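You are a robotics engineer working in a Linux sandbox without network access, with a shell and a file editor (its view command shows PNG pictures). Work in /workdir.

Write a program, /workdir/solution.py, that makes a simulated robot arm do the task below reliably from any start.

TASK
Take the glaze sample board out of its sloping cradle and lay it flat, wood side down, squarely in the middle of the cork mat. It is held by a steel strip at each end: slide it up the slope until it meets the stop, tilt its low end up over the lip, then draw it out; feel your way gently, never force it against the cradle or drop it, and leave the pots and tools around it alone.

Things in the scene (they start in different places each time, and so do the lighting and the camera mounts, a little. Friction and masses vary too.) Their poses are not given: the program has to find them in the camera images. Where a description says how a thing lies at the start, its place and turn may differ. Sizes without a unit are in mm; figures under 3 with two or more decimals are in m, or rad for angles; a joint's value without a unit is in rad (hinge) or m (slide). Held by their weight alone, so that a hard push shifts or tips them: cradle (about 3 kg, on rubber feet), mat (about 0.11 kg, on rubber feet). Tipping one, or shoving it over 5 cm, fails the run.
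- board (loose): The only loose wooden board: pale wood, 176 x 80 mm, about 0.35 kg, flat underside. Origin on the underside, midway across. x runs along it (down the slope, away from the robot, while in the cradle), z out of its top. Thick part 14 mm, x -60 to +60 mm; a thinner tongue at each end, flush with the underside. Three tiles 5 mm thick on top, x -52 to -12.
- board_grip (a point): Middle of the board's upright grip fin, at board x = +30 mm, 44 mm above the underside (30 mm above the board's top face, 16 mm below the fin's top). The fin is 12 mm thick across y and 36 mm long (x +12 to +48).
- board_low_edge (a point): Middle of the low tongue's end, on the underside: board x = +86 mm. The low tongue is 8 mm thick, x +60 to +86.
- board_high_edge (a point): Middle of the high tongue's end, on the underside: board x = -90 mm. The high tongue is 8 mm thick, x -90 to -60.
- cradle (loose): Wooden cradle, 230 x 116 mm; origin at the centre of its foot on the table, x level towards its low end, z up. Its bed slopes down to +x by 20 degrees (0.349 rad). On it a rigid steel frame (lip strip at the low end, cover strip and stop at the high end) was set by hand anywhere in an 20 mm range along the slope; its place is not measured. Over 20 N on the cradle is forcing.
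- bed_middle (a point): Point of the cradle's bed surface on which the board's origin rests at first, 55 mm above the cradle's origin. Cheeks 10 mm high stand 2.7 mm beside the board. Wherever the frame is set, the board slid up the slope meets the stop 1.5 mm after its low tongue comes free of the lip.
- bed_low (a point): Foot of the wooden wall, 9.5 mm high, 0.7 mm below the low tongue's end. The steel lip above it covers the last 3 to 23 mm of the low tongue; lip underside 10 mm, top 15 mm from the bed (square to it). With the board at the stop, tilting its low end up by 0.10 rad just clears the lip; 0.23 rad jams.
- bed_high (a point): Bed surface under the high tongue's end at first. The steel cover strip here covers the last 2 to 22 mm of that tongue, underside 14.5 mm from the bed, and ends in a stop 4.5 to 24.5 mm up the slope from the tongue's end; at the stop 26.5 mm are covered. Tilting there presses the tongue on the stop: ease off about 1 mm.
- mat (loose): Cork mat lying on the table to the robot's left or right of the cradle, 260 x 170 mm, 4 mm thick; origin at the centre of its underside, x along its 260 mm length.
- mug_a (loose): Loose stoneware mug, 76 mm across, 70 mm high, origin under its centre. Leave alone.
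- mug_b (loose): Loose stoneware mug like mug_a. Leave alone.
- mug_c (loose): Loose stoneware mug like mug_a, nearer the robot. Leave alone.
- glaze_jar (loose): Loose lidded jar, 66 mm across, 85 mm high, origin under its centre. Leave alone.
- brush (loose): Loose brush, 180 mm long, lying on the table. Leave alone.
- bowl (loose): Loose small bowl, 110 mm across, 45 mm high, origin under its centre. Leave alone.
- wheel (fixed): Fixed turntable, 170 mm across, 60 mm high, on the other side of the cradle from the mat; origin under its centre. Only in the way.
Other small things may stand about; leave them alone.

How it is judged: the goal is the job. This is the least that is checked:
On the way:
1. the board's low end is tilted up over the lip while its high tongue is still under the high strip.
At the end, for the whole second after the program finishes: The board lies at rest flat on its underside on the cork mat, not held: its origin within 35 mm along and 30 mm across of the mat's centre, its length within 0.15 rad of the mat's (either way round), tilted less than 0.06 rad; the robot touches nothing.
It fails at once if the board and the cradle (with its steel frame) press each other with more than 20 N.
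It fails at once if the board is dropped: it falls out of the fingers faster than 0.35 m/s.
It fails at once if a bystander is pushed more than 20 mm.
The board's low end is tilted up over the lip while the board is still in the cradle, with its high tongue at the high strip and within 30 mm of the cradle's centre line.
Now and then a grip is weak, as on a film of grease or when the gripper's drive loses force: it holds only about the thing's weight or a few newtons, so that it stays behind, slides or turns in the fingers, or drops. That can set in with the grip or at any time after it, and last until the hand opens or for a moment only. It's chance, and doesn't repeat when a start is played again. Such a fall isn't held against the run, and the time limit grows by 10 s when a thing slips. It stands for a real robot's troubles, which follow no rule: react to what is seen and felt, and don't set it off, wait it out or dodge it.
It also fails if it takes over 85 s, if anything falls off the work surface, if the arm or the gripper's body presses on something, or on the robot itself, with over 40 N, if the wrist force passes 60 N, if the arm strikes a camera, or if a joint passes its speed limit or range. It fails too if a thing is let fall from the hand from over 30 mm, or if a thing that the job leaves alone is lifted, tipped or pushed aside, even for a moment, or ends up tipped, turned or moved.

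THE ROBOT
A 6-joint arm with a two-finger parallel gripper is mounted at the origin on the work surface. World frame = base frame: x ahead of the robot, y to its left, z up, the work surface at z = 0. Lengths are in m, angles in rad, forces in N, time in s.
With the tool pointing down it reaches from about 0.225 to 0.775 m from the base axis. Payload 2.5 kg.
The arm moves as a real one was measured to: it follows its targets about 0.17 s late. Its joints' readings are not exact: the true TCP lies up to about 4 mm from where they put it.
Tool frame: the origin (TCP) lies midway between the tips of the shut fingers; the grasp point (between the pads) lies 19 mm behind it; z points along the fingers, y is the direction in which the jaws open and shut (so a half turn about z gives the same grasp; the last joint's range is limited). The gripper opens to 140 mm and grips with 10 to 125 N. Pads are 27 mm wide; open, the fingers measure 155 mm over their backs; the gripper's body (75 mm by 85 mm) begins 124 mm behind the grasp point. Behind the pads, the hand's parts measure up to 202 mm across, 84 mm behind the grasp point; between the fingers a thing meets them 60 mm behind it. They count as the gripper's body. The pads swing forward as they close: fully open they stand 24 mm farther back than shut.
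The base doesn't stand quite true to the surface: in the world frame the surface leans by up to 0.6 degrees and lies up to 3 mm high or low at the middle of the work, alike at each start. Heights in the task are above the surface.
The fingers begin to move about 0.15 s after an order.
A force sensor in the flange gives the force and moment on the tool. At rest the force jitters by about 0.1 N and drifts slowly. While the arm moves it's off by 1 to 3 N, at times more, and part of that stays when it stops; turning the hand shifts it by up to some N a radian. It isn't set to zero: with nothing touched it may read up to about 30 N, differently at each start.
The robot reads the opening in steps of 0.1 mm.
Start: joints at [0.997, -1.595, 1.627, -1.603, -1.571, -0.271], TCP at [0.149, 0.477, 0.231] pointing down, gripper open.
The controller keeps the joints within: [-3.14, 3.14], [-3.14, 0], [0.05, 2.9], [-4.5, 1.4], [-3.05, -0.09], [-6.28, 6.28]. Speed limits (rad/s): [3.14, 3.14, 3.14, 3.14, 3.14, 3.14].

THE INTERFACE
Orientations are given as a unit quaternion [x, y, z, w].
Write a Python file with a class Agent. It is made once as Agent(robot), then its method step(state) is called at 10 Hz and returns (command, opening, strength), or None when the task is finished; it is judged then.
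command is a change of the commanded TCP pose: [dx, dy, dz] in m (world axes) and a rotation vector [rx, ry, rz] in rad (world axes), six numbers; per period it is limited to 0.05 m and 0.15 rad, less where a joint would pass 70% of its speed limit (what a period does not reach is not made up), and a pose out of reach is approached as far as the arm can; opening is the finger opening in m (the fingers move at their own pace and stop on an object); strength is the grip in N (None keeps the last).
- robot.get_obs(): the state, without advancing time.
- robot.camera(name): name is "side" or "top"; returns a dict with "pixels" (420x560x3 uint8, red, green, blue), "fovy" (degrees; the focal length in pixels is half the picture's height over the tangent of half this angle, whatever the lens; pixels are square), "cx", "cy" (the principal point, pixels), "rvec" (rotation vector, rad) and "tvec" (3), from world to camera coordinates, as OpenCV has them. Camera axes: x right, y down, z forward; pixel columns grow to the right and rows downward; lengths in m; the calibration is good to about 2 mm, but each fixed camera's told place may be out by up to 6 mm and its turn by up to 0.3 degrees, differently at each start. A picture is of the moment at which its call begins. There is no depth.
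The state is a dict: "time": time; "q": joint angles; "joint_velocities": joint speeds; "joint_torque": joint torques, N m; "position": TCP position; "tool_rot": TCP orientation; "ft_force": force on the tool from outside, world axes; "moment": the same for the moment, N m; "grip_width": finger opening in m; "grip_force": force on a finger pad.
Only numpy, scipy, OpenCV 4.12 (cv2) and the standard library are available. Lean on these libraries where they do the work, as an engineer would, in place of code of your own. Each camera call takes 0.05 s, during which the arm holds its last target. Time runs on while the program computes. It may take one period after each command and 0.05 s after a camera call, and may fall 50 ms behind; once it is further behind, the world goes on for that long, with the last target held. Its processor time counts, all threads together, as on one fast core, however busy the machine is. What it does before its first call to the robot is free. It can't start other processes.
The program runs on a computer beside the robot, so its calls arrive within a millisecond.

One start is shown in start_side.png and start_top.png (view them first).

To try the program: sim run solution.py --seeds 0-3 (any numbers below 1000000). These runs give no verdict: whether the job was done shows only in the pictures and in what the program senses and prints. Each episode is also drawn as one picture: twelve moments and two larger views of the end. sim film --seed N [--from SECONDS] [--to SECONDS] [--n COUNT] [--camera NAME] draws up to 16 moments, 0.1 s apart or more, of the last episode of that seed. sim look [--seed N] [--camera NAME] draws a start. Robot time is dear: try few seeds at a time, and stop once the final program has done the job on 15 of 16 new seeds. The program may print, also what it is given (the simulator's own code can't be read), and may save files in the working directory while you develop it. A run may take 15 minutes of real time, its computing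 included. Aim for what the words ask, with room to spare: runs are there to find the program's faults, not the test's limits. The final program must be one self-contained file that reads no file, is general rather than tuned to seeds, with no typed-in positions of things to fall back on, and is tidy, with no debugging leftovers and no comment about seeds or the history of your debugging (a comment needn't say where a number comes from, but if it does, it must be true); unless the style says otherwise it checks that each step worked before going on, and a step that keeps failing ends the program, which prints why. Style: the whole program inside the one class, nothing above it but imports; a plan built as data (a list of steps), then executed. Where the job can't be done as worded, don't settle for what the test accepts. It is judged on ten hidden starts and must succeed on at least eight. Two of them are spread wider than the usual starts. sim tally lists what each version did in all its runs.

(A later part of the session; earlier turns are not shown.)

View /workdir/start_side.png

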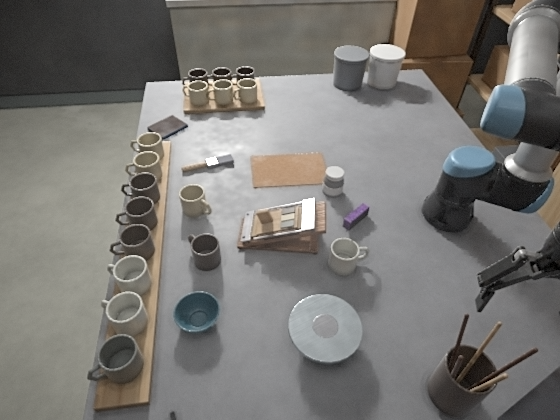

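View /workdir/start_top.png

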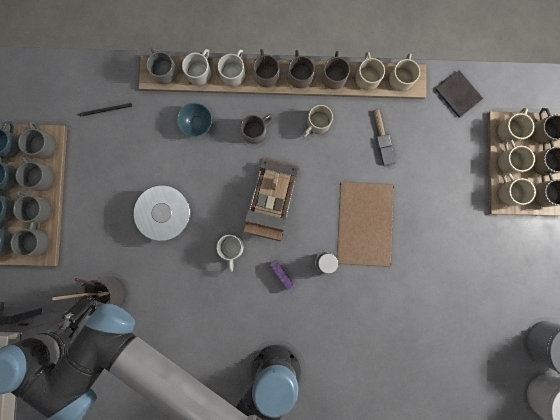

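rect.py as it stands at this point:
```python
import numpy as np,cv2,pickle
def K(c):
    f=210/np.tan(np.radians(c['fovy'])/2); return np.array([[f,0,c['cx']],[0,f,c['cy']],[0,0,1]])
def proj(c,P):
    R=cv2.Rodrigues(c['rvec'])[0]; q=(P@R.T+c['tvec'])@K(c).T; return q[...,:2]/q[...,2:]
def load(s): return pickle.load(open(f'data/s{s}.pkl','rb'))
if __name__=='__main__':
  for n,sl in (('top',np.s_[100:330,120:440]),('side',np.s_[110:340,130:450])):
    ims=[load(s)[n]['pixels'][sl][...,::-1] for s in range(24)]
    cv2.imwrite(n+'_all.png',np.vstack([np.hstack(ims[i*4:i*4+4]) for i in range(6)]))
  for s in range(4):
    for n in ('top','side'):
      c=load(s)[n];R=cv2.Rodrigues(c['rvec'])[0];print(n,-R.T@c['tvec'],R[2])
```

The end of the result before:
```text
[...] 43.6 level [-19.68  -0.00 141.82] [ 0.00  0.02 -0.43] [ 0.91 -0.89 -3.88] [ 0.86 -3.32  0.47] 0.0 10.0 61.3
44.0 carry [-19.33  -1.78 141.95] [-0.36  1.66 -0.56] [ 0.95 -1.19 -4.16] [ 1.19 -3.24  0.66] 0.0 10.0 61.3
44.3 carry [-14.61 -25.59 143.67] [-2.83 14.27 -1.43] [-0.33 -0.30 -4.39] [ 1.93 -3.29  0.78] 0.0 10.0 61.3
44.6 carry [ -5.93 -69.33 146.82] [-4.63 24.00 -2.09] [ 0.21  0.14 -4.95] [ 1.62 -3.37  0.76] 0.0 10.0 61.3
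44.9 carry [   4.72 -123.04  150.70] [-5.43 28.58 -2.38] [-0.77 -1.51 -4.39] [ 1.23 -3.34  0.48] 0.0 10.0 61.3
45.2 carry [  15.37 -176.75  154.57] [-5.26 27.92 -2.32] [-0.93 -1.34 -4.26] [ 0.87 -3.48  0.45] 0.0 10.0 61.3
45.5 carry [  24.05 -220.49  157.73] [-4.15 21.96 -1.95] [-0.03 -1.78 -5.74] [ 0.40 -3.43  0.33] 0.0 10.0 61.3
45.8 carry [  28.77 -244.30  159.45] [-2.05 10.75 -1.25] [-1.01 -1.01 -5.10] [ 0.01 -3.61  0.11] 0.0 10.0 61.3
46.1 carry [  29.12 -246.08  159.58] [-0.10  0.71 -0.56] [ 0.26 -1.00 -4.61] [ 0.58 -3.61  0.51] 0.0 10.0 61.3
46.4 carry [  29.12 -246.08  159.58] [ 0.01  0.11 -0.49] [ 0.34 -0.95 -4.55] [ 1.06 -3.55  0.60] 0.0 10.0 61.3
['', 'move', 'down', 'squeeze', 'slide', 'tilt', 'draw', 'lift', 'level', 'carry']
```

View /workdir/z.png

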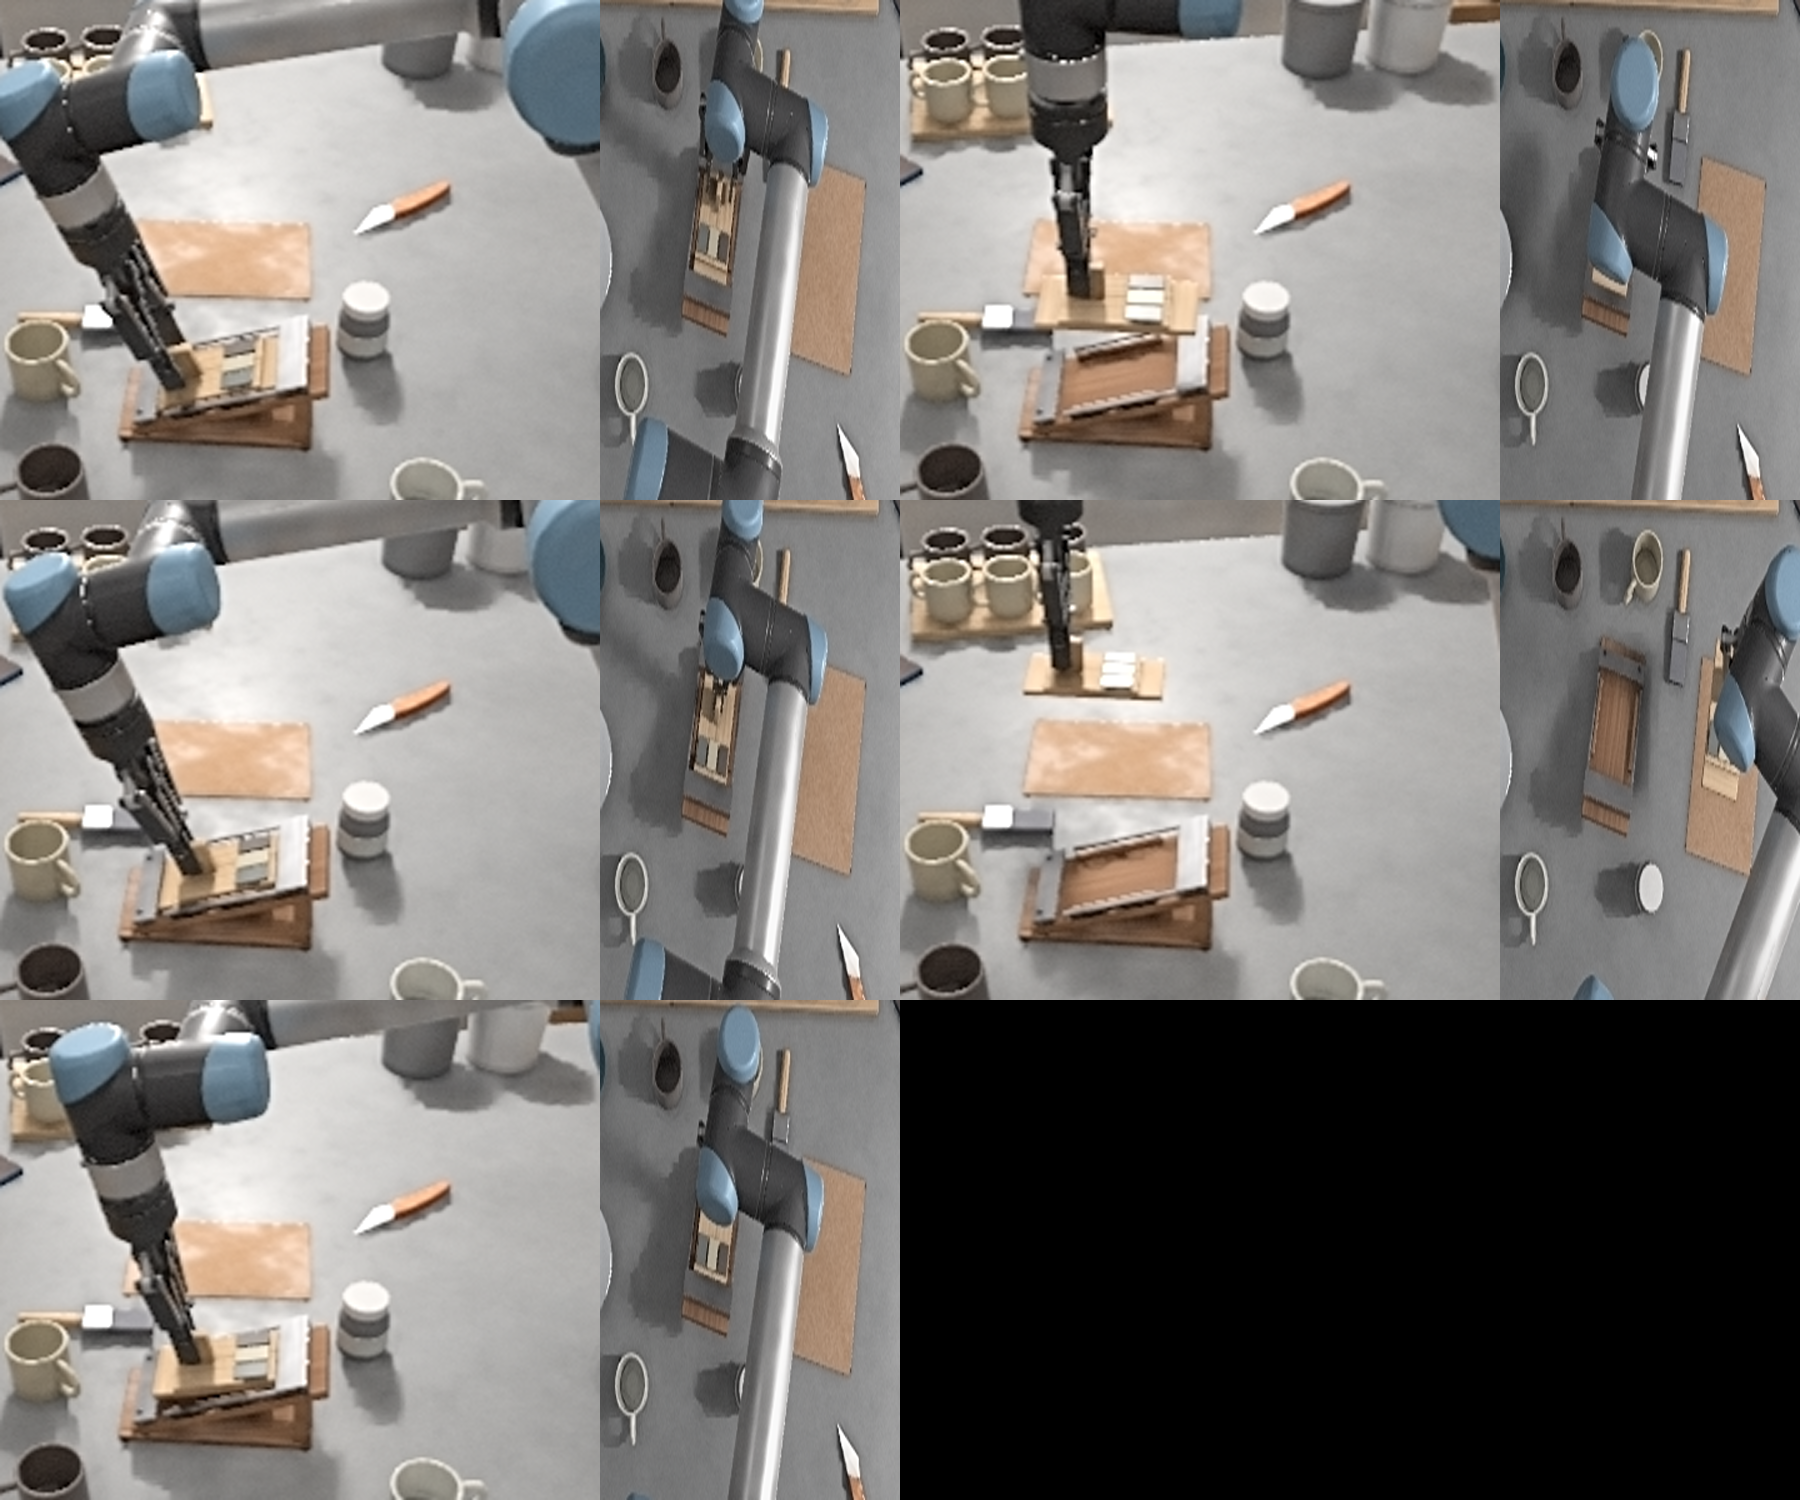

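```bash
cd /workdir; cat > solution.py <<'E'
import cv2
import numpy as np
from scipy.spatial.transform import Rotation


class Agent:
    """Takes the glaze sample board out of its cradle and lays it on the cork mat.

    Poses are 4x4 matrices in metres. Board, bed and hand frames share one convention: x towards
    the low end, z up. The hand frame sits at the grasp point. Actions are generators that yield
    one target hand pose per control period, and raise Failed when their check does not pass.
    """

    class Failed(Exception):
        """A step did not have its intended effect."""

    # Shapes for the cameras: boxes (x0, x1, y0, y1, z0, z1 in mm, rough colour).
    WOOD, DARK_WOOD, STEEL = (157, 135, 112), (115, 90, 76), (105, 105, 107)
    TABLE, CORK, BLACK = (110, 110, 112), (155, 120, 95), (45, 45, 45)
    BOARD = [(-90, 86, -40, 40, 0, 8, WOOD), (-60, 60, -40, 40, 0, 14, WOOD),
             (12, 48, -6, 6, 14, 60, WOOD),
             (-52, -12, 13.5, 38.5, 14, 19, (102, 100, 96)),
             (-52, -12, -12.5, 12.5, 14, 19, (165, 156, 139)),
             (-52, -12, -38.5, -13.5, 14, 19, (84, 76, 70))]
    BED = [(-135, 120, -58, 58, -12, 0, DARK_WOOD), (86.7, 119, -58, 58, 0, 9.5, DARK_WOOD),
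           (-57, 55, 42.7, 51, 0, 10, DARK_WOOD), (-57, 55, -51, -42.7, 0, 10, DARK_WOOD)]
    FRAME = [(-98, -63.5, -58, 58, 14.5, 17.5, STEEL), (87.5, 115, -58, 58, 10, 15, STEEL),
             (-64, 88, 53, 58, 0, 12, STEEL), (-64, 88, -58, -53, 0, 12, STEEL)]
    PADS = [(-13.5, 13.5, 6, 13.5, -19, 50, BLACK), (-13.5, 13.5, -13.5, -6, -19, 50, BLACK)]
    MAT = [(-130, 130, -85, 85, 0, 4, CORK)]
    # RGB to brightness and two colour differences; shadows change the latter less.
    FEATURES = np.array([[0.2, 0.2, 0.2], [2, 0, -2], [-1, 2, -1]], np.float32)
    OVERSAMPLE = 4
    WORK_AREA = ((0.22, -0.62, 0), (0.22, 0.62, 0), (0.9, -0.62, 0), (0.9, 0.62, 0))
    MIN_MATCH = 0.55

    # Geometry.
    SLOPE, BED_HEIGHT, MAT_TOP = 0.349, 0.055, 0.004
    HIGH_EDGE, LOW_EDGE, TONGUE, COVERED, LIP_TOP = -0.090, 0.086, 0.008, 0.0265, 0.015
    GRIP_POINT = (0.030, 0.0, 0.045)
    HAND_LEAN = -0.175   # hand pitch against the board: half the slope, which saves reach
    TILT = 0.145         # between just clearing the lip (0.10) and jamming (0.23)
    CARRY_HEIGHT = 0.145
    TOOL_IN_HAND = np.array([[1, 0, 0, 0], [0, -1, 0, 0], [0, 0, -1, -0.019], [0, 0, 0, 1.0]])

    # Touch.
    PERIOD = 0.1
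    STIFFNESS = 6000.0   # N/m, board against cradle through the arm
    LEVER = 0.32         # force sensor to board
    WEIGHT = 3.4
    FORCE_LIMIT = 10.0
    JAWS_OPEN, FIRM, LIGHT = 0.046, 80.0, 10.0
    MAX_TRIES = 3

    def __init__(self, robot):
        cv2.setNumThreads(1)
        self.robot = robot
        self.shapes = {name: self._faces(getattr(self, name.upper()))
                       for name in ("board", "bed", "frame", "pads", "mat")}
        self.nominal_grasp = self._pose(self.GRIP_POINT, pitch=self.HAND_LEAN)
        self.grasp = self.nominal_grasp          # the hand in the board's frame
        self.camera_shift = {"top": np.zeros(3), "side": np.zeros(3)}
        self.bed = self.board = self.mat = self.stop = None
        self.state = self.hand = self.target = self.zero = None
        self.opening, self.strength = self.JAWS_OPEN, self.LIGHT

        look_again = [self._let_go, self._stand_back, self._find_board]
        put_back = [self._put_back] + look_again
        # name, action, what to do if it fails, the step to go on from after that
        self.plan = [
            ("survey", self._survey, [self._settle], "survey"),
            ("reach", self._reach, look_again, "reach"),
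            ("grip", self._grip, look_again, "reach"),
            ("slide", self._slide, put_back, "reach"),
            ("tilt", self._tilt, put_back, "reach"),
            ("draw out", self._draw_out, put_back, "reach"),
            ("lift", self._lift, put_back, "reach"),
            ("carry", self._carry, look_again, "reach"),
            ("lay down", self._lay_down, look_again, "reach"),
            ("inspect", self._inspect, [], "reach"),
        ]
        self.program = self._execute()

    # ------------------------------------------------------------------ execution

    def step(self, state):
        self.state = state
        tool = self._pose(state["position"])
        tool[:3, :3] = Rotation.from_quat(state["tool_rot"]).as_matrix()
        self.hand = tool @ np.linalg.inv(self.TOOL_IN_HAND)
        if self.target is None:
            self.target = self.hand
        target = next(self.program, None)
        if target is None:
            return None
        shift, turn = self._difference(self.target @ self.TOOL_IN_HAND, target @ self.TOOL_IN_HAND)
        self.target = target
        return np.r_[shift, turn], self.opening, self.strength

    def _execute(self):
        names = [entry[0] for entry in self.plan]
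        failures = dict.fromkeys(names, 0)
        index = 0
        while index < len(self.plan):
            name, action, recovery, resume = self.plan[index]
            try:
                yield from action()
                index += 1
            except self.Failed as reason:
                print(f"{self.state['time']:.1f} s: '{name}' failed: {reason}")
                failures[name] += 1
                try:
                    for remedy in recovery:
                        yield from remedy()
                except self.Failed as second_reason:
                    print(f"Giving up, cannot recover: {second_reason}")
                    return
                if failures[name] >= self.MAX_TRIES:
                    print(f"Giving up: '{name}' failed {failures[name]} times")
                    return
                index = names.index(resume)
        print(f"{self.state['time']:.1f} s: the board lies on the mat")

    def _require(self, condition, reason):
        if not condition:
            raise self.Failed(reason)

    # ------------------------------------------------------------------ steps

    def _survey(self):
        """Find the cradle, the setting of its steel frame, and the mat."""
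        def cradle(p):
            bed = self._pose((p[0], p[1], self.BED_HEIGHT), p[2], self.SLOPE)
            return self._cradle_parts(bed, p[3]) + [("board", bed)]

        def mat(p):
            return [("mat", self._pose((p[0], p[1], 0), p[2]))]

        top, side = self._view("top"), self._view("side")
        steps = (0.0015, 0.0015, 0.015, 0.002)
        guess = self._search(top, lambda p: cradle([*p, 0.0145]), np.arange(-1.2, 1.21, 0.08))
        from_top = self._fit([top], cradle, [*guess, 0.0145], steps, margin=0)
        self._require(self._match(top, cradle(from_top)) > self.MIN_MATCH, "no board in a cradle seen")
        offsets = [(x, y, 0, 0) for x in np.arange(-4, 5) * 0.004 for y in np.arange(-4, 5) * 0.005]
        guess = max(from_top + offsets, key=lambda p: self._match(side, cradle(p)))
        from_side = self._fit([side], cradle, guess, steps, margin=0)
        found = from_top + (0.5, 0.3, 0.2, 0.4) * (from_side - from_top)
        self.camera_shift = {"top": np.r_[(from_top - found)[:2], 0],
                             "side": np.r_[(from_side - found)[:2], 0]}
        self.bed = self.board = cradle(found)[0][1]
        self.stop = np.clip(found[3], 0.0045, 0.0245)

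        top = self._view("top")
        guess = self._search(top, mat, np.arange(-np.pi / 2, np.pi / 2, 0.1))
        found = self._fit([top], mat, guess, steps[:3])
        self._require(self._match(top, mat(found)) > self.MIN_MATCH, "no mat seen")
        self.mat = self._pose((found[0], found[1], self.MAT_TOP), found[2])
        yield self.target

    def _reach(self):
        """Bring the open jaws down astride the fin."""
        self.opening = self.JAWS_OPEN
        self.grasp = self.nominal_grasp
        above = self.board @ self._pose((0, 0, 0.06)) @ self.grasp
        yield from self._travel(above)
        yield from self._settle()
        self._require(self._distance(self.hand, above) < 0.003, "the board is out of reach")
        self._tare()
        touched = yield from self._move(self.board @ self.grasp, 0.035,
                                        until=lambda: self._force(self.board)[2] > 5)
        self._require(not touched, "the fingers met something on the way down")
        yield from self._settle()

    def _grip(self):
        """Close slowly; the hand follows whichever pad touches first, so the fin stays put."""
        self._tare()
        self.strength = self.LIGHT
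        for _ in range(80):
            if self.state["grip_width"] < 0.0125:
                break
            push = self._fine_force()[1]
            closing = 0.001 if abs(push) < 3 else 0.0
            self.opening = max(self.opening - closing, 0.008)
            follow = np.sign(push) * 0.0005 if abs(push) > 0.6 else 0.0
            yield self._shifted(self.target, self.board, (0, follow, 0))
        self.opening = 0.0
        for count in range(10):
            self.strength = self.LIGHT if count < 5 else self.FIRM
            give = self._give(self._fine_force()[1], 0.3)
            yield self._shifted(self.target, self.board, (0, give, 0))
        self._require(self._holding(), "the fin is not between the pads")
        yield from self._settle()
        self._measure_grasp()
        self._tare()

    def _slide(self):
        """Take the board's weight and move it up the slope until it presses on the stop."""
        if not self._behind_lip():
            return
        yield from self._move(self._shifted(self.target, self.bed, (0, 0, 0.0011)), 0.004)
        yield from self._settle()
        self._tare(keep_sideways=True)
        while self._fine_force()[0] < 4:
            to_go = self._in_bed(self.target)[0, 3] + self.stop
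            self._require(to_go > -0.006, "no stop felt, the board slips in the fingers")
            self._check_contact()
            speed = 0.006 if to_go > 0.004 and self._fine_force()[0] < 1.5 else 0.0022
            give = self._compliance() * (0, 1, 1)
            yield self._shifted(self.target, self.bed, give + (-speed * self.PERIOD, 0, 0))
        yield from self._settle()
        press = self._fine_force()[0]
        self._require(press > 3, "the push on the stop did not hold")
        yield self._shifted(self.target, self.bed, ((press - 0.5) / self.STIFFNESS, 0, 0))
        yield from self._settle()
        self._check_grasp()
        travel = -self._in_bed(self.hand)[0, 3]
        self._require(travel > self.stop - 0.004, "the board stuck short of the stop")
        self.stop = travel

    def _tilt(self):
        """Raise the low end about the high edge, easing off the stop by the tongue's swing."""
        if not (self._behind_lip() or self._under_cover()):
            return
        angle = self.TILT - self._tilt_of(self._in_bed(self.target))
        count = int(abs(angle) / 0.005) + 1
        edge = self._pose((self.HIGH_EDGE, 0, 0))
        swing = self._pose((self.TONGUE * angle / count, 0, 0), pitch=-angle / count)
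        increment = np.linalg.inv(self.grasp) @ edge @ swing @ np.linalg.inv(edge) @ self.grasp
        for _ in range(count):
            self._check_contact()
            yield self._shifted(self.target @ increment, self.bed, self._compliance())
        yield from self._settle()
        self._check_grasp()

    def _draw_out(self):
        """Draw the tilted board down the slope, over the lip, until its high tongue is free."""
        speed = 0.0
        while self._under_cover():
            self._check_contact()
            speed = min(speed + 0.002, 0.012)
            along = speed * self.PERIOD * np.array([1, 0, 0.7 * self.TILT])
            yield self._shifted(self.target, self.bed, along + self._compliance() * (0, 1, 1))
        if speed:
            yield from self._settle()
            self._check_grasp()

    def _lift(self):
        """Raise the board clear of what it lay on, and see that it came along."""
        frame = self.target @ np.linalg.inv(self.grasp)
        self._tare()
        caught = yield from self._move(self._shifted(self.target, frame, (0, 0, 0.03)), 0.03,
                                       until=self._overloaded)
        self._require(not caught, "the board caught on something")
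        yield from self._settle()
        self._check_grasp(0.004, 0.06)

    def _carry(self):
        """Carry the board over the pots to just above the mat."""
        board = self.target @ np.linalg.inv(self.grasp)
        if (board[:3, 0] @ self.mat[:3, 0]) < 0:
            self.mat = self.mat @ self._pose(yaw=np.pi)
        raised = self._pose((*board[:2, 3], self.CARRY_HEIGHT), self._yaw(board))
        over = self._shifted(self.mat, self.mat, (0, 0, self.CARRY_HEIGHT))
        near = self._shifted(self.mat, self.mat, (0, 0, 0.085))
        route = [over, near] if self._distance(raised, over) > 0.05 else [near]
        for pose in [raised] * (len(route) - 1) + route:
            yield from self._move(pose @ self.grasp, 0.18, until=lambda: not self._holding())
            self._require(self._holding(), "the board fell out of the fingers")
        yield from self._settle()
        self._track_grasp(0.006, 0.06)

    def _lay_down(self):
        yield from self._set_down(self.mat, 0.03)

    def _inspect(self):
        """Let go, stand back and see where the board lies."""
        yield from self._let_go()
        yield from self._stand_back()
        yield from self._find_board()
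        error = np.linalg.inv(self.mat) @ self.board
        along, across, height = error[:3, 3]
        self._require(abs(along) < 0.02 and abs(across) < 0.018 and abs(error[1, 0]) < 0.08,
                      "the board is not square in the middle of the mat")
        self._require(height < 0.015 and error[2, 2] > np.cos(0.15), "the board is not flat")

    # ------------------------------------------------------------------ putting down, recovery

    def _put_back(self):
        """Rest the board on what it came from, so that the hand can take a new grip."""
        yield from self._settle()
        if not self._holding():
            return
        self._track_grasp()
        board = self.hand @ np.linalg.inv(self.grasp)
        support = self.bed if self._distance(self.board, self.bed) < 0.08 else self.board
        x, y, _ = (np.linalg.inv(support) @ board @ (self.HIGH_EDGE, 0, 0, 1))[:3]
        yield from self._set_down(support @ self._pose((x - self.HIGH_EDGE, y, 0)), 0.01)

    def _set_down(self, rest, speed):
        """Land the lower edge, then let the board swing flat in lightly closed fingers."""
        board = self.target @ np.linalg.inv(self.grasp)
        tilt = self._tilt_of(np.linalg.inv(rest) @ board)
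        edge = self._pose((self.HIGH_EDGE if tilt > 0 else self.LOW_EDGE, 0, 0))

        def hand_at(angle, height):
            pose = rest @ edge @ self._pose((0, 0, height), pitch=-angle) @ np.linalg.inv(edge) @ self.grasp
            if abs(angle - tilt) > 1e-9:
                pose[:3, :3] = self.target[:3, :3]
            return pose

        def pressed():
            force = self._force(rest)
            return force[2] > 6.5 or np.linalg.norm(force) > self.FORCE_LIMIT

        if (np.linalg.inv(rest) @ board @ edge)[2, 3] > 0.015:
            self._tare()
            blocked = yield from self._move(hand_at(tilt, 0.012), 0.06, until=pressed)
            yield from self._settle()
            self._require(not blocked and self._holding(), "the board did not come down freely")
        self._tare()
        yield from self._move(hand_at(tilt, 0), 0.006, until=lambda: self._force(rest)[2] > 3)
        self.strength = self.LIGHT
        yield from self._settle()
        count = int(abs(tilt) * 0.12 / (speed * self.PERIOD)) + 1
        for angle in np.linspace(tilt, 0, count + 1)[1:]:
            if pressed() or abs(angle) < 0.06:
                break
            yield hand_at(angle, 0)
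        for _ in range(70):
            if pressed():
                return
            yield self._shifted(self.target, rest, (0, 0, -0.0004))
        raise self.Failed("nothing felt under the board")

    def _let_go(self):
        """Open the jaws gently and lift them off the fin."""
        self.strength = self.LIGHT
        for self.opening in (0.0115, 0.012, 0.0125, 0.014, 0.02, 0.032, 0.032, 0.032):
            yield self.target
        yield from self._move(self._shifted(self.target, self.target, (0, 0, 0.06)), 0.08)

    def _stand_back(self):
        """Move the arm out of both cameras' view of the board."""
        azimuth = np.arctan2(self.target[1, 3], self.target[0, 3]) + 0.6
        azimuth = np.clip(azimuth, 0.4, 1.2)
        lookout = self._pose((0.36 * np.cos(azimuth), 0.36 * np.sin(azimuth), 0.25), azimuth)
        yield from self._travel(lookout)
        yield from self._settle()

    # ------------------------------------------------------------------ where the board is

    def _find_board(self):
        """Find the loose board with both cameras: on the table, on the mat or in the cradle."""
        views = [self._view("top"), self._view("side")]
        cradle = self._cradle_parts(self.bed, self.stop)
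        shape = {}

        def flat(p):
            return [("board", self._pose((p[0], p[1], 0.002), p[2]))]

        def seated(p):
            rise = self._pose((self.HIGH_EDGE + p[0], p[1], 0), pitch=-p[2])
            return cradle + [("board", self.bed @ rise @ self._pose((-self.HIGH_EDGE, 0, 0)))]

        def score(parts):
            return np.mean([self._match(view, parts, only_last=True) for view in views])

        seats = [(x, 0, 0) for x in np.arange(-self.stop, 0.002, 0.004)]
        seats += [(x, 0, self.LIP_TOP / (0.1775 - self.stop - x)) for x in np.arange(-self.stop, 0.06, 0.004)]
        seat = max(seats, key=lambda p: score(seated(p)))
        candidates = [seated(self._fit(views, seated, seat, (0.0015, 0.0015, 0.015), margin=0))]
        if score(candidates[0]) < 0.75:
            guess = self._search(views[0], flat, np.arange(-np.pi, np.pi, 0.13), masked=True)
            level = flat(self._fit(views[:1], flat, guess, (0.0015, 0.0015, 0.02)))[0][1]
            candidates += self._free_poses(views, level)
        best = max(candidates, key=score)
        self._require(score(best) > self.MIN_MATCH, "no upright board seen")
        self.board = best[-1][1]
        if self.board[:2, 0] @ self.board[:2, 3] < 0:
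            self.nominal_grasp = self._pose(self.GRIP_POINT, np.pi)
        else:
            self.nominal_grasp = self._pose(self.GRIP_POINT, pitch=self.HAND_LEAN)
        yield self.target

    def _free_poses(self, views, level):
        """Candidate poses of a board that the top camera sees at `level`: flat, or propped up."""
        top, side = views
        ray = (top["eye"] - level[:3, 3]) / top["eye"][2]
        starts = [self._shifted(level, np.eye(4), ray * height) @ self._pose(pitch=pitch)
                  for height in np.arange(0, 0.1, 0.006) for pitch in (-0.4, -0.2, 0, 0.2, 0.4)]
        start = max(starts, key=lambda pose: self._match(side, [("board", pose)]))

        def free(p):
            pose = start @ self._pose(p[:3])
            pose[:3, :3] = start[:3, :3] @ Rotation.from_rotvec(p[3:]).as_matrix()
            return [("board", pose)]

        propped = free(self._fit(views, free, np.zeros(6), (0.0015,) * 3 + (0.04, 0.025, 0.02)))
        pose = propped[0][1]
        return [[("board", level)]] if pose[2, 3] < 0.012 and pose[2, 2] > np.cos(0.12) else [propped]

    def _measure_grasp(self):
        """See where the pads sit on the fin, and move the map onto the arm's own readings."""
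        pads = self.nominal_grasp

        def scene(p):
            board = self.board @ self._pose((p[0], p[1], 0))
            return self._held_parts(board, self._pose((p[2], 0, p[3])) @ pads)

        view = self._view("side")
        offsets = [(0, 0, x, z) for x in np.arange(-3, 4) * 0.004 for z in (-0.005, 0, 0.005)]
        guess = max(offsets, key=lambda p: self._match(view, scene(p)))
        p = self._fit([view], scene, guess, (0.0015,) * 4, margin=self._margin())
        self.grasp = self._pose((np.clip(p[2], -0.014, 0.014), 0, np.clip(p[3], -0.008, 0.008))) @ pads
        board = self.board @ self._pose((p[0], p[1], 0))
        shift = self.hand[:3, 3] - (board @ self.grasp)[:3, 3]
        self.board, self.bed, self.mat = (self._shifted(pose, np.eye(4), shift)
                                          for pose in (board, self.bed, self.mat))
        self.camera_shift = {name: value - shift for name, value in self.camera_shift.items()}

    def _track_grasp(self, max_shift=0.0025, max_turn=0.03):
        """See whether the board has slid or turned between the pads; if so, note its new place."""
        view = self._view("side")
        held = np.linalg.inv(self.grasp)

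        def scene(p):
            board = self.hand @ self._pose((p[0], 0, p[1]), pitch=p[2]) @ held
            return self._held_parts(board, np.linalg.inv(board) @ self.hand)

        def score(p):
            return self._match(view, scene(p))

        def refine(p):
            return self._fit([view], scene, p, (0.0015, 0.0015, 0.02), margin=self._margin())

        p = refine((0, 0, 0))
        guess = max(((x, z, turn) for x in (-0.008, 0, 0.008) for z in (-0.016, -0.008, 0)
                     for turn in np.arange(-0.9, 0.91, 0.1)), key=score)
        other = refine(guess)
        if score(other) > score(p) + 0.02:
            p = other
        slipped = np.hypot(p[0], p[1]) > max_shift or abs(p[2]) > max_turn
        if slipped:
            self.grasp = self.grasp @ np.linalg.inv(self._pose((p[0], 0, p[1]), pitch=p[2]))
        return slipped

    def _check_grasp(self, *tolerance):
        self._require(self._holding(), "the board fell out of the fingers")
        self._require(not self._track_grasp(*tolerance), "the board slipped in the fingers")

    def _near_cradle(self):
        return self._distance(self.hand, self.bed) < 0.12

    def _margin(self):
        return 0 if self._near_cradle() else 2

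    def _cradle_parts(self, bed, stop):
        return [("bed", bed), ("frame", bed @ self._pose((-stop, 0, 0)))]

    def _held_parts(self, board, grasp):
        cradle = self._cradle_parts(self.bed, self.stop) if self._near_cradle() else []
        return cradle + [("pads", board @ grasp), ("board", board)]

    def _in_bed(self, hand):
        """Pose of the held board in the bed's frame."""
        return np.linalg.inv(self.bed) @ hand @ np.linalg.inv(self.grasp)

    def _behind_lip(self):
        x, y, z, _ = self._in_bed(self.target) @ (self.LOW_EDGE, 0, 0, 1)
        return 0.05 < x < 0.095 and abs(y) < 0.02 and abs(z) < 0.6 * self.LIP_TOP

    def _under_cover(self):
        x, y, z, _ = self._in_bed(self.target) @ (self.HIGH_EDGE, 0, 0, 1)
        inside = self.HIGH_EDGE - self.stop + self.COVERED - x
        return -0.007 < inside < 0.04 and abs(y) < 0.02 and abs(z) < 0.012

    # ------------------------------------------------------------------ touch

    def _holding(self):
        return 0.006 < self.state["grip_width"] < 0.015

    def _tare(self, keep_sideways=False):
        force, moment = np.array(self.state["ft_force"]), np.array(self.state["moment"])
        if keep_sideways:
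            axis = self.bed[:3, 0]
            moment += axis * (axis @ (self.zero[1] - moment))
        self.zero = force, moment

    def _force(self, frame):
        return frame[:3, :3].T @ (self.state["ft_force"] - self.zero[0])

    def _fine_force(self):
        """Force along and across the board, from the wrist moment, which is far less noisy."""
        moment = self.board[:3, :3].T @ (self.state["moment"] - self.zero[1])
        return np.array([-moment[1], moment[0]]) / self.LEVER

    def _give(self, force, tolerated):
        """How far to yield in one period to the part of a force beyond what is tolerated."""
        return 0.3 * (force - np.clip(force, -tolerated, tolerated)) / self.STIFFNESS

    def _compliance(self):
        force = self._force(self.bed)
        return np.array([self._give(force[0], 3.5), self._give(self._fine_force()[1], 0.5),
                         self._give(force[2], 3.5)])

    def _overloaded(self):
        return np.linalg.norm(self._force(self.bed)) > self.FORCE_LIMIT

    def _check_contact(self):
        self._require(self._holding(), "the board fell out of the fingers")
        self._require(not self._overloaded(), "the board binds in the cradle")

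    # ------------------------------------------------------------------ motion

    def _move(self, goal, speed, until=None):
        """Move straight, easing in and out. Returns True if `until` cut the move short."""
        start = self.target
        shift, turn = self._difference(start, goal)
        duration = max(np.linalg.norm(shift) / speed, np.linalg.norm(turn) / 0.6)
        count = int(duration / self.PERIOD) + 3
        for u in np.linspace(0, 1, count + 1)[1:]:
            if until and until():
                yield self.hand
                return True
            u = u * u * (3 - 2 * u)
            pose = self._pose(start[:3, 3] + u * shift)
            pose[:3, :3] = Rotation.from_rotvec(u * turn).as_matrix() @ start[:3, :3]
            yield pose
        return False

    def _travel(self, goal):
        """Move the empty hand to a pose by way of a height above everything on the table."""
        for pose in (self.target, goal):
            yield from self._move(self._shifted(pose, np.eye(4), (0, 0, max(0.22 - pose[2, 3], 0))), 0.25)
        yield from self._move(goal, 0.15)

    def _settle(self):
        for _ in range(4):
            yield self.target

    # ------------------------------------------------------------------ poses

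    @staticmethod
    def _pose(position=(0, 0, 0), yaw=0.0, pitch=0.0):
        cy, sy, cp, sp = np.cos(yaw), np.sin(yaw), np.cos(pitch), np.sin(pitch)
        x, y, z = position
        return np.array([[cy * cp, -sy, cy * sp, x], [sy * cp, cy, sy * sp, y],
                         [-sp, 0, cp, z], [0, 0, 0, 1]])

    @staticmethod
    def _shifted(pose, frame, offset):
        pose = pose.copy()
        pose[:3, 3] += frame[:3, :3] @ offset
        return pose

    @staticmethod
    def _difference(a, b):
        return b[:3, 3] - a[:3, 3], Rotation.from_matrix(b[:3, :3] @ a[:3, :3].T).as_rotvec()

    @staticmethod
    def _distance(a, b):
        return np.linalg.norm(a[:3, 3] - b[:3, 3])

    @staticmethod
    def _yaw(pose):
        return np.arctan2(-pose[0, 1], pose[1, 1])

    @staticmethod
    def _tilt_of(pose):
        """Angle by which the low end is raised."""
        return np.arcsin(pose[2, 0])

    # ------------------------------------------------------------------ vision

    def _view(self, name):
        shot = self.robot.camera(name)
        pixels = shot["pixels"].astype(np.float32)
        focal = pixels.shape[0] / 2 / np.tan(np.radians(shot["fovy"]) / 2)
        intrinsics = np.array([[focal, 0, shot["cx"]], [0, focal, shot["cy"]], [0, 0, 1]])
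        rotation = Rotation.from_rotvec(np.array(shot["rvec"])).as_matrix()
        translation = shot["tvec"] + rotation @ self.camera_shift[name]
        return {"image": cv2.GaussianBlur(cv2.transform(pixels, self.FEATURES), (0, 0), 0.7),
                "matrix": intrinsics @ np.c_[rotation, translation], "eye": -rotation.T @ translation}

    @staticmethod
    def _project(view, points):
        pixels = np.asarray(points) @ view["matrix"][:, :3].T + view["matrix"][:, 3]
        return pixels[..., :2] / pixels[..., 2:]

    def _faces(self, boxes):
        """The top and side faces of some boxes, with what is needed to paint them in order."""
        faces = []
        for box in boxes:
            limits = np.reshape(box[:6], (3, 2)) / 1000
            for axis, end in ((0, 0), (0, 1), (1, 0), (1, 1), (2, 1)):
                quad = np.full((4, 3), limits[axis, end])
                quad[:, (axis + 1) % 3] = limits[(axis + 1) % 3, [0, 1, 1, 0]]
                quad[:, (axis + 2) % 3] = limits[(axis + 2) % 3, [0, 0, 1, 1]]
                upright = limits[2, 1] > 0.03
                faces.append((quad, np.eye(3)[axis] * (2 * end - 1), self.FEATURES @ box[6],
                              1.0 if upright else quad[:, 2].mean(), limits[1].mean() * upright))
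        return [np.array(column) for column in zip(*faces)]

    def _window(self, view, parts, border):
        """Corner and size of the part of the picture that holds these parts."""
        corners = np.concatenate([self.shapes[name][0].reshape(-1, 3) @ pose[:3, :3].T + pose[:3, 3]
                                  for name, pose in parts])
        pixels = self._project(view, corners)
        size = np.array(view["image"].shape[1::-1])
        low = np.clip(pixels.min(0) - border, 0, size - 2).astype(int)
        high = np.clip(pixels.max(0) + border + 1, low + 2, size).astype(int)
        return low, high - low

    @staticmethod
    def _crop(view, window):
        (x, y), (width, height) = window
        return view["image"][y:y + height, x:x + width]

    def _draw(self, view, parts, window):
        """Oversampled picture of face numbers (0: background). Low faces are painted first,
        then the upright fin and pads from the far side to the near."""
        corner, size = window
        outlines, order = [], []
        for name, pose in parts:
            quads, normals, _, layer, across = self.shapes[name]
            eye = pose[:3, :3].T @ (view["eye"] - pose[:3, 3])
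            facing = ((eye - quads[:, 0]) * normals).sum(1) > 0
            order.append(np.where(facing, layer + across * np.sign(eye[1]), np.inf))
            outlines.append(self._project(view, quads @ pose[:3, :3].T + pose[:3, 3]))
        order = np.concatenate(order)
        outlines = (np.concatenate(outlines) - corner + 0.5) * self.OVERSAMPLE - 0.5
        outlines = np.round(outlines * 16).astype(np.int32)
        labels = np.zeros(size[::-1] * self.OVERSAMPLE, np.uint8)
        for face in np.argsort(order, kind="stable")[:np.isfinite(order).sum()]:
            cv2.fillConvexPoly(labels, outlines[face], int(face) + 1, cv2.LINE_8, 4)
        return labels

    def _centres(self, labels):
        half = self.OVERSAMPLE // 2
        return np.ascontiguousarray(labels[half::self.OVERSAMPLE, half::self.OVERSAMPLE])

    def _palette(self, parts):
        colours = [[self.FEATURES @ self.TABLE]] + [self.shapes[name][2] for name, _ in parts]
        return np.concatenate(colours).astype(np.float32)

    @staticmethod
    def _grown(mask, margin):
        return cv2.dilate(mask.astype(np.uint8), np.ones((2 * margin + 1,) * 2, np.uint8)) > 0

    def _match(self, view, parts, only_last=False):
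        """Correlation between the picture and the parts in their rough colours."""
        window = self._window(view, parts, 4)
        labels = self._centres(self._draw(view, parts, window))
        palette = self._palette(parts)
        first = len(palette) - len(self.shapes[parts[-1][0]][2]) if only_last else 1
        mask = self._grown(labels >= first, 2)
        if mask.sum() < 100:
            return 0.0
        seen, expected = self._crop(view, window)[mask], palette[labels[mask]]
        seen, expected = seen - seen.mean(0), expected - expected.mean(0)
        return (seen * expected).sum() / np.sqrt((seen ** 2).sum() * (expected ** 2).sum() + 1e-9)

    def _search(self, view, scene, yaws, masked=False):
        """Rough (x, y, yaw) of scene(x, y, yaw), by template matching over the work area."""
        area = self._project(view, self.WORK_AREA)
        corner = np.maximum(area.min(0), 0).astype(int)
        image = self._crop(view, (corner, area.max(0).astype(int) - corner))
        middle = np.mean(self.WORK_AREA, axis=0)
        results = []
        for yaw in yaws:
            parts = scene((middle[0], middle[1], yaw))
            window = self._window(view, parts, 4)
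            labels = self._centres(self._draw(view, parts, window))
            mask = self._grown(labels, 1).astype(np.uint8) if masked else None
            scores = cv2.matchTemplate(image, self._palette(parts)[labels], cv2.TM_CCOEFF_NORMED, mask=mask)
            _, best, _, place = cv2.minMaxLoc(np.nan_to_num(scores, posinf=0))
            results.append((best, yaw, corner + place - window[0], parts[0][1][:3, 3]))
        _, yaw, offset, origin = max(results, key=lambda result: result[0])
        ray = np.linalg.solve(view["matrix"][:, :3], [*(self._project(view, origin) + offset), 1])
        x, y, _ = view["eye"] + ray * (origin[2] - view["eye"][2]) / ray[2]
        return x, y, yaw

    def _fit(self, views, scene, guess, steps, margin=2):
        """Refine the parameters of scene() by robust Gauss-Newton on drawn against seen pixels.
        Each face takes the colour seen on it, so the lighting does not matter."""
        p, steps = np.array(guess, float), np.array(steps)
        windows = [self._window(view, scene(p), 7) for view in views]
        for _ in range(10):
            rows, errors = [], []
            for view, window in zip(views, windows):
                image = self._crop(view, window)
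                labels = self._centres(self._draw(view, scene(p), window))
                mask = self._grown(labels, margin)
                if not mask.any():
                    return p
                colours = np.tile(image[mask].mean(0), (256, 1, 1))
                for face in np.unique(labels):
                    colours[face] = np.median(image[self._grown(labels, 2) & (labels == face)], axis=0)

                def paint(q):
                    fine = cv2.LUT(cv2.merge([self._draw(view, scene(q), window)] * 3), colours)
                    coarse = cv2.resize(fine, image.shape[1::-1], interpolation=cv2.INTER_AREA)
                    return cv2.GaussianBlur(coarse, (0, 0), 0.7)[mask]

                error = image[mask] - paint(p)
                slopes = np.stack([(paint(p + d) - paint(p - d)) / 2 for d in np.diag(steps)], axis=-1)
                weight = 1 / np.sqrt(1 + (error ** 2).sum(1, keepdims=True) / 25 ** 2)
                rows.append((slopes * weight[..., None]).reshape(-1, len(p)))
                errors.append((error * weight).ravel())
            update = np.linalg.lstsq(np.concatenate(rows), np.concatenate(errors), rcond=1e-3)[0]
            p += np.clip(1.3 * update, -2, 2) * steps
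            if np.abs(update).max() < 0.05:
                break
        return p
E
cat > tsurvey.py <<'E'
from solution import *
from rect import load
import time
np.set_printoptions(suppress=True,precision=1,linewidth=200,floatmode='fixed')
class R:
    def __init__(s,d):s.d=d
    def camera(s,n):return s.d[n]
D=[]
for k in range(24):
    a=Agent(R(load(k)));fits=[];f=a._fit;ms=[]
    def g(v,sc,*x,**y):
        r=f(v,sc,*x,**y);fits.append(r);ms.append(a._match(v[0],sc(r)));return r
    a._fit=g;t=time.process_time();list(a._survey());t=time.process_time()-t
    ms_=f([a._view('side')],lambda p:[("mat",a._pose((p[0],p[1],0),p[2]))],fits[2],(.0015,.0015,.015))
    D.append(fits[1]-fits[0])
    print(k,fits[0]*1000,(fits[1]-fits[0])*1000,fits[2]*1000,(ms_-fits[2])*1000,np.array(ms)*100,'%.2f'%t)
print(np.mean(D,0)*1000,np.std(D,0)*1000)
E
OMP_NUM_THREADS=1 python3 tsurvey.py
```

```text
0 [636.3  -7.2 202.0   8.9] [-5.5 -1.2 11.4  1.2] [592.0 336.0 194.1] [-3.0  0.9  1.2] [81.1 59.6 84.5] 0.71
1 [587.1 -28.4 220.2  14.9] [  3.2 -12.9  -3.2  -2.3] [543.9 222.1  22.6] [-0.2  1.2 -3.9] [78.3 71.6 80.3] 0.68
2 [ 570.5  -29.8 -209.7   17.5] [1.8 4.9 1.0 0.0] [ 535.8 -320.2 -175.5] [ 0.7  0.8 -4.7] [83.4 60.7 86.8] 0.70
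3 [589.1 -56.3  33.4  17.1] [-1.1 -3.0  3.8  0.1] [ 563.2 -345.6   10.0] [ -2.2  -2.9 -14.0] [79.2 59.9 85.4] 0.72
4 [ 607.2 -109.1 -216.5   21.5] [ 6.2  0.3 23.6  0.2] [563.9 204.8 -18.5] [-2.3  1.3  7.2] [81.6 57.3 83.6] 0.78
5 [ 559.3   26.6 -133.9   16.7] [ 1.7 -1.9 -0.4  1.0] [ 498.6 -298.5  213.9] [ 1.0 -1.7 -1.5] [77.3 67.3 87.1] 0.70
6 [ 613.4 -116.9  -62.7    8.7] [ -0.0   1.4 -12.0  -0.3] [ 533.6 -403.7  175.8] [ -1.8  -1.8 -13.8] [73.2 51.1 85.4] 0.74
7 [ 545.6   40.0 -137.1   19.4] [ 2.0 -0.8  3.3 -0.3] [ 511.8  313.0 -109.8] [-0.1  3.8  1.3] [81.6 52.4 85.7] 0.74
8 [507.5  -8.2 132.4  15.7] [-3.5 -9.9  8.5  0.6] [ 448.5 -385.2 -124.8] [-2.0 -3.0 -4.7] [82.4 57.0 85.3] 0.70
9 [ 633.9   34.5 -154.2   19.4] [-4.7  6.5  4.4  0.4] [ 577.3  329.2 -144.2] [-1.5 -1.5 10.4] [81.9 66.4 85.9] 0.70
10 [ 525.7    3.7 -184.3   18.8] [-0.3  3.2 10.5  0.5] [448.6 361.7 -83.3] [-2.1  2.7  0.3] [84.2 56.1 84.2] 0.75
11 [ 545.3 -107.6 -240.5   14.1] [12.0 -6.5 16.6  0.2] [555.9 208.8   6.2] [0.1 3.4 0.9] [81.5 59.2 84.7] 0.71
12 [ 565.8   58.1 -158.8   21.9] [ 0.6 -5.3 -3.0  0.9] [561.5 336.4  18.5] [-2.2  1.9  5.9] [78.0 66.6 85.6] 0.69
13 [ 616.1   97.6 -112.7    6.4] [ -8.8  -6.4 -17.3   0.6] [569.8 389.4 156.5] [-0.8  1.6  0.2] [81.1 70.3 86.1] 0.69
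14 [590.9  36.7 184.1  17.2] [ 5.7 -8.7 -5.4 -0.2] [ 524.3  364.3 -217.5] [ 0.2  2.3 -1.6] [79.2 64.8 87.2] 0.71
15 [ 605.5   17.5 -220.5    8.7] [ -2.9  -1.7 -15.8   1.1] [542.2 313.6 171.0] [ 0.8  1.0 -0.6] [80.4 64.9 86.3] 0.72
16 [536.5  51.9 -66.0   8.2] [  7.3  -3.3 -16.6   0.5] [459.6 380.1  98.5] [-0.7  3.5 -0.9] [76.9 65.1 84.9] 0.73
17 [505.2   0.7 -71.5  16.2] [  6.1 -16.3   4.2  -0.5] [456.6 329.7  52.6] [-0.3  6.7 -1.7] [81.3 43.4 85.1] 0.64
18 [ 583.8  -12.3 -208.6   16.6] [-1.0  2.6 -4.9  1.0] [541.7 268.4 120.0] [ 0.1  0.9 -1.3] [82.5 63.7 79.9] 0.71
19 [ 528.9   50.9 -217.1   12.9] [ 2.3 -9.5 -4.2 -0.1] [475.3 331.4 -28.4] [ 0.5  3.4 -2.2] [83.8 58.2 85.0] 0.67
20 [619.3 -25.6   9.2   4.1] [ 6.1 -1.5 -7.2  1.3] [ 576.7 -353.1 -113.3] [-0.7 -1.9 -6.3] [83.1 61.6 86.3] 0.75
21 [ 629.2   98.2 -116.8   11.4] [-10.5  -6.8  -9.6   0.1] [586.8 408.7 -92.8] [-0.5 -0.2 -0.6] [81.6 63.0 86.3] 0.76
22 [518.6 -98.9  67.1   6.2] [-1.5 -3.8  3.3  0.8] [ 451.1  247.6 -226.7] [-1.4  2.8 -0.9] [76.0 57.5 87.6] 0.72
23 [ 512.3  -83.5 -201.5   17.5] [-0.9 -2.7  8.7 -0.1] [469.6 215.2 -78.2] [-2.2  2.1  4.0] [81.5 52.7 84.6] 0.70
[ 0.6 -3.5 -0.0  0.3] [ 5.1  5.4 10.2  0.7]
```

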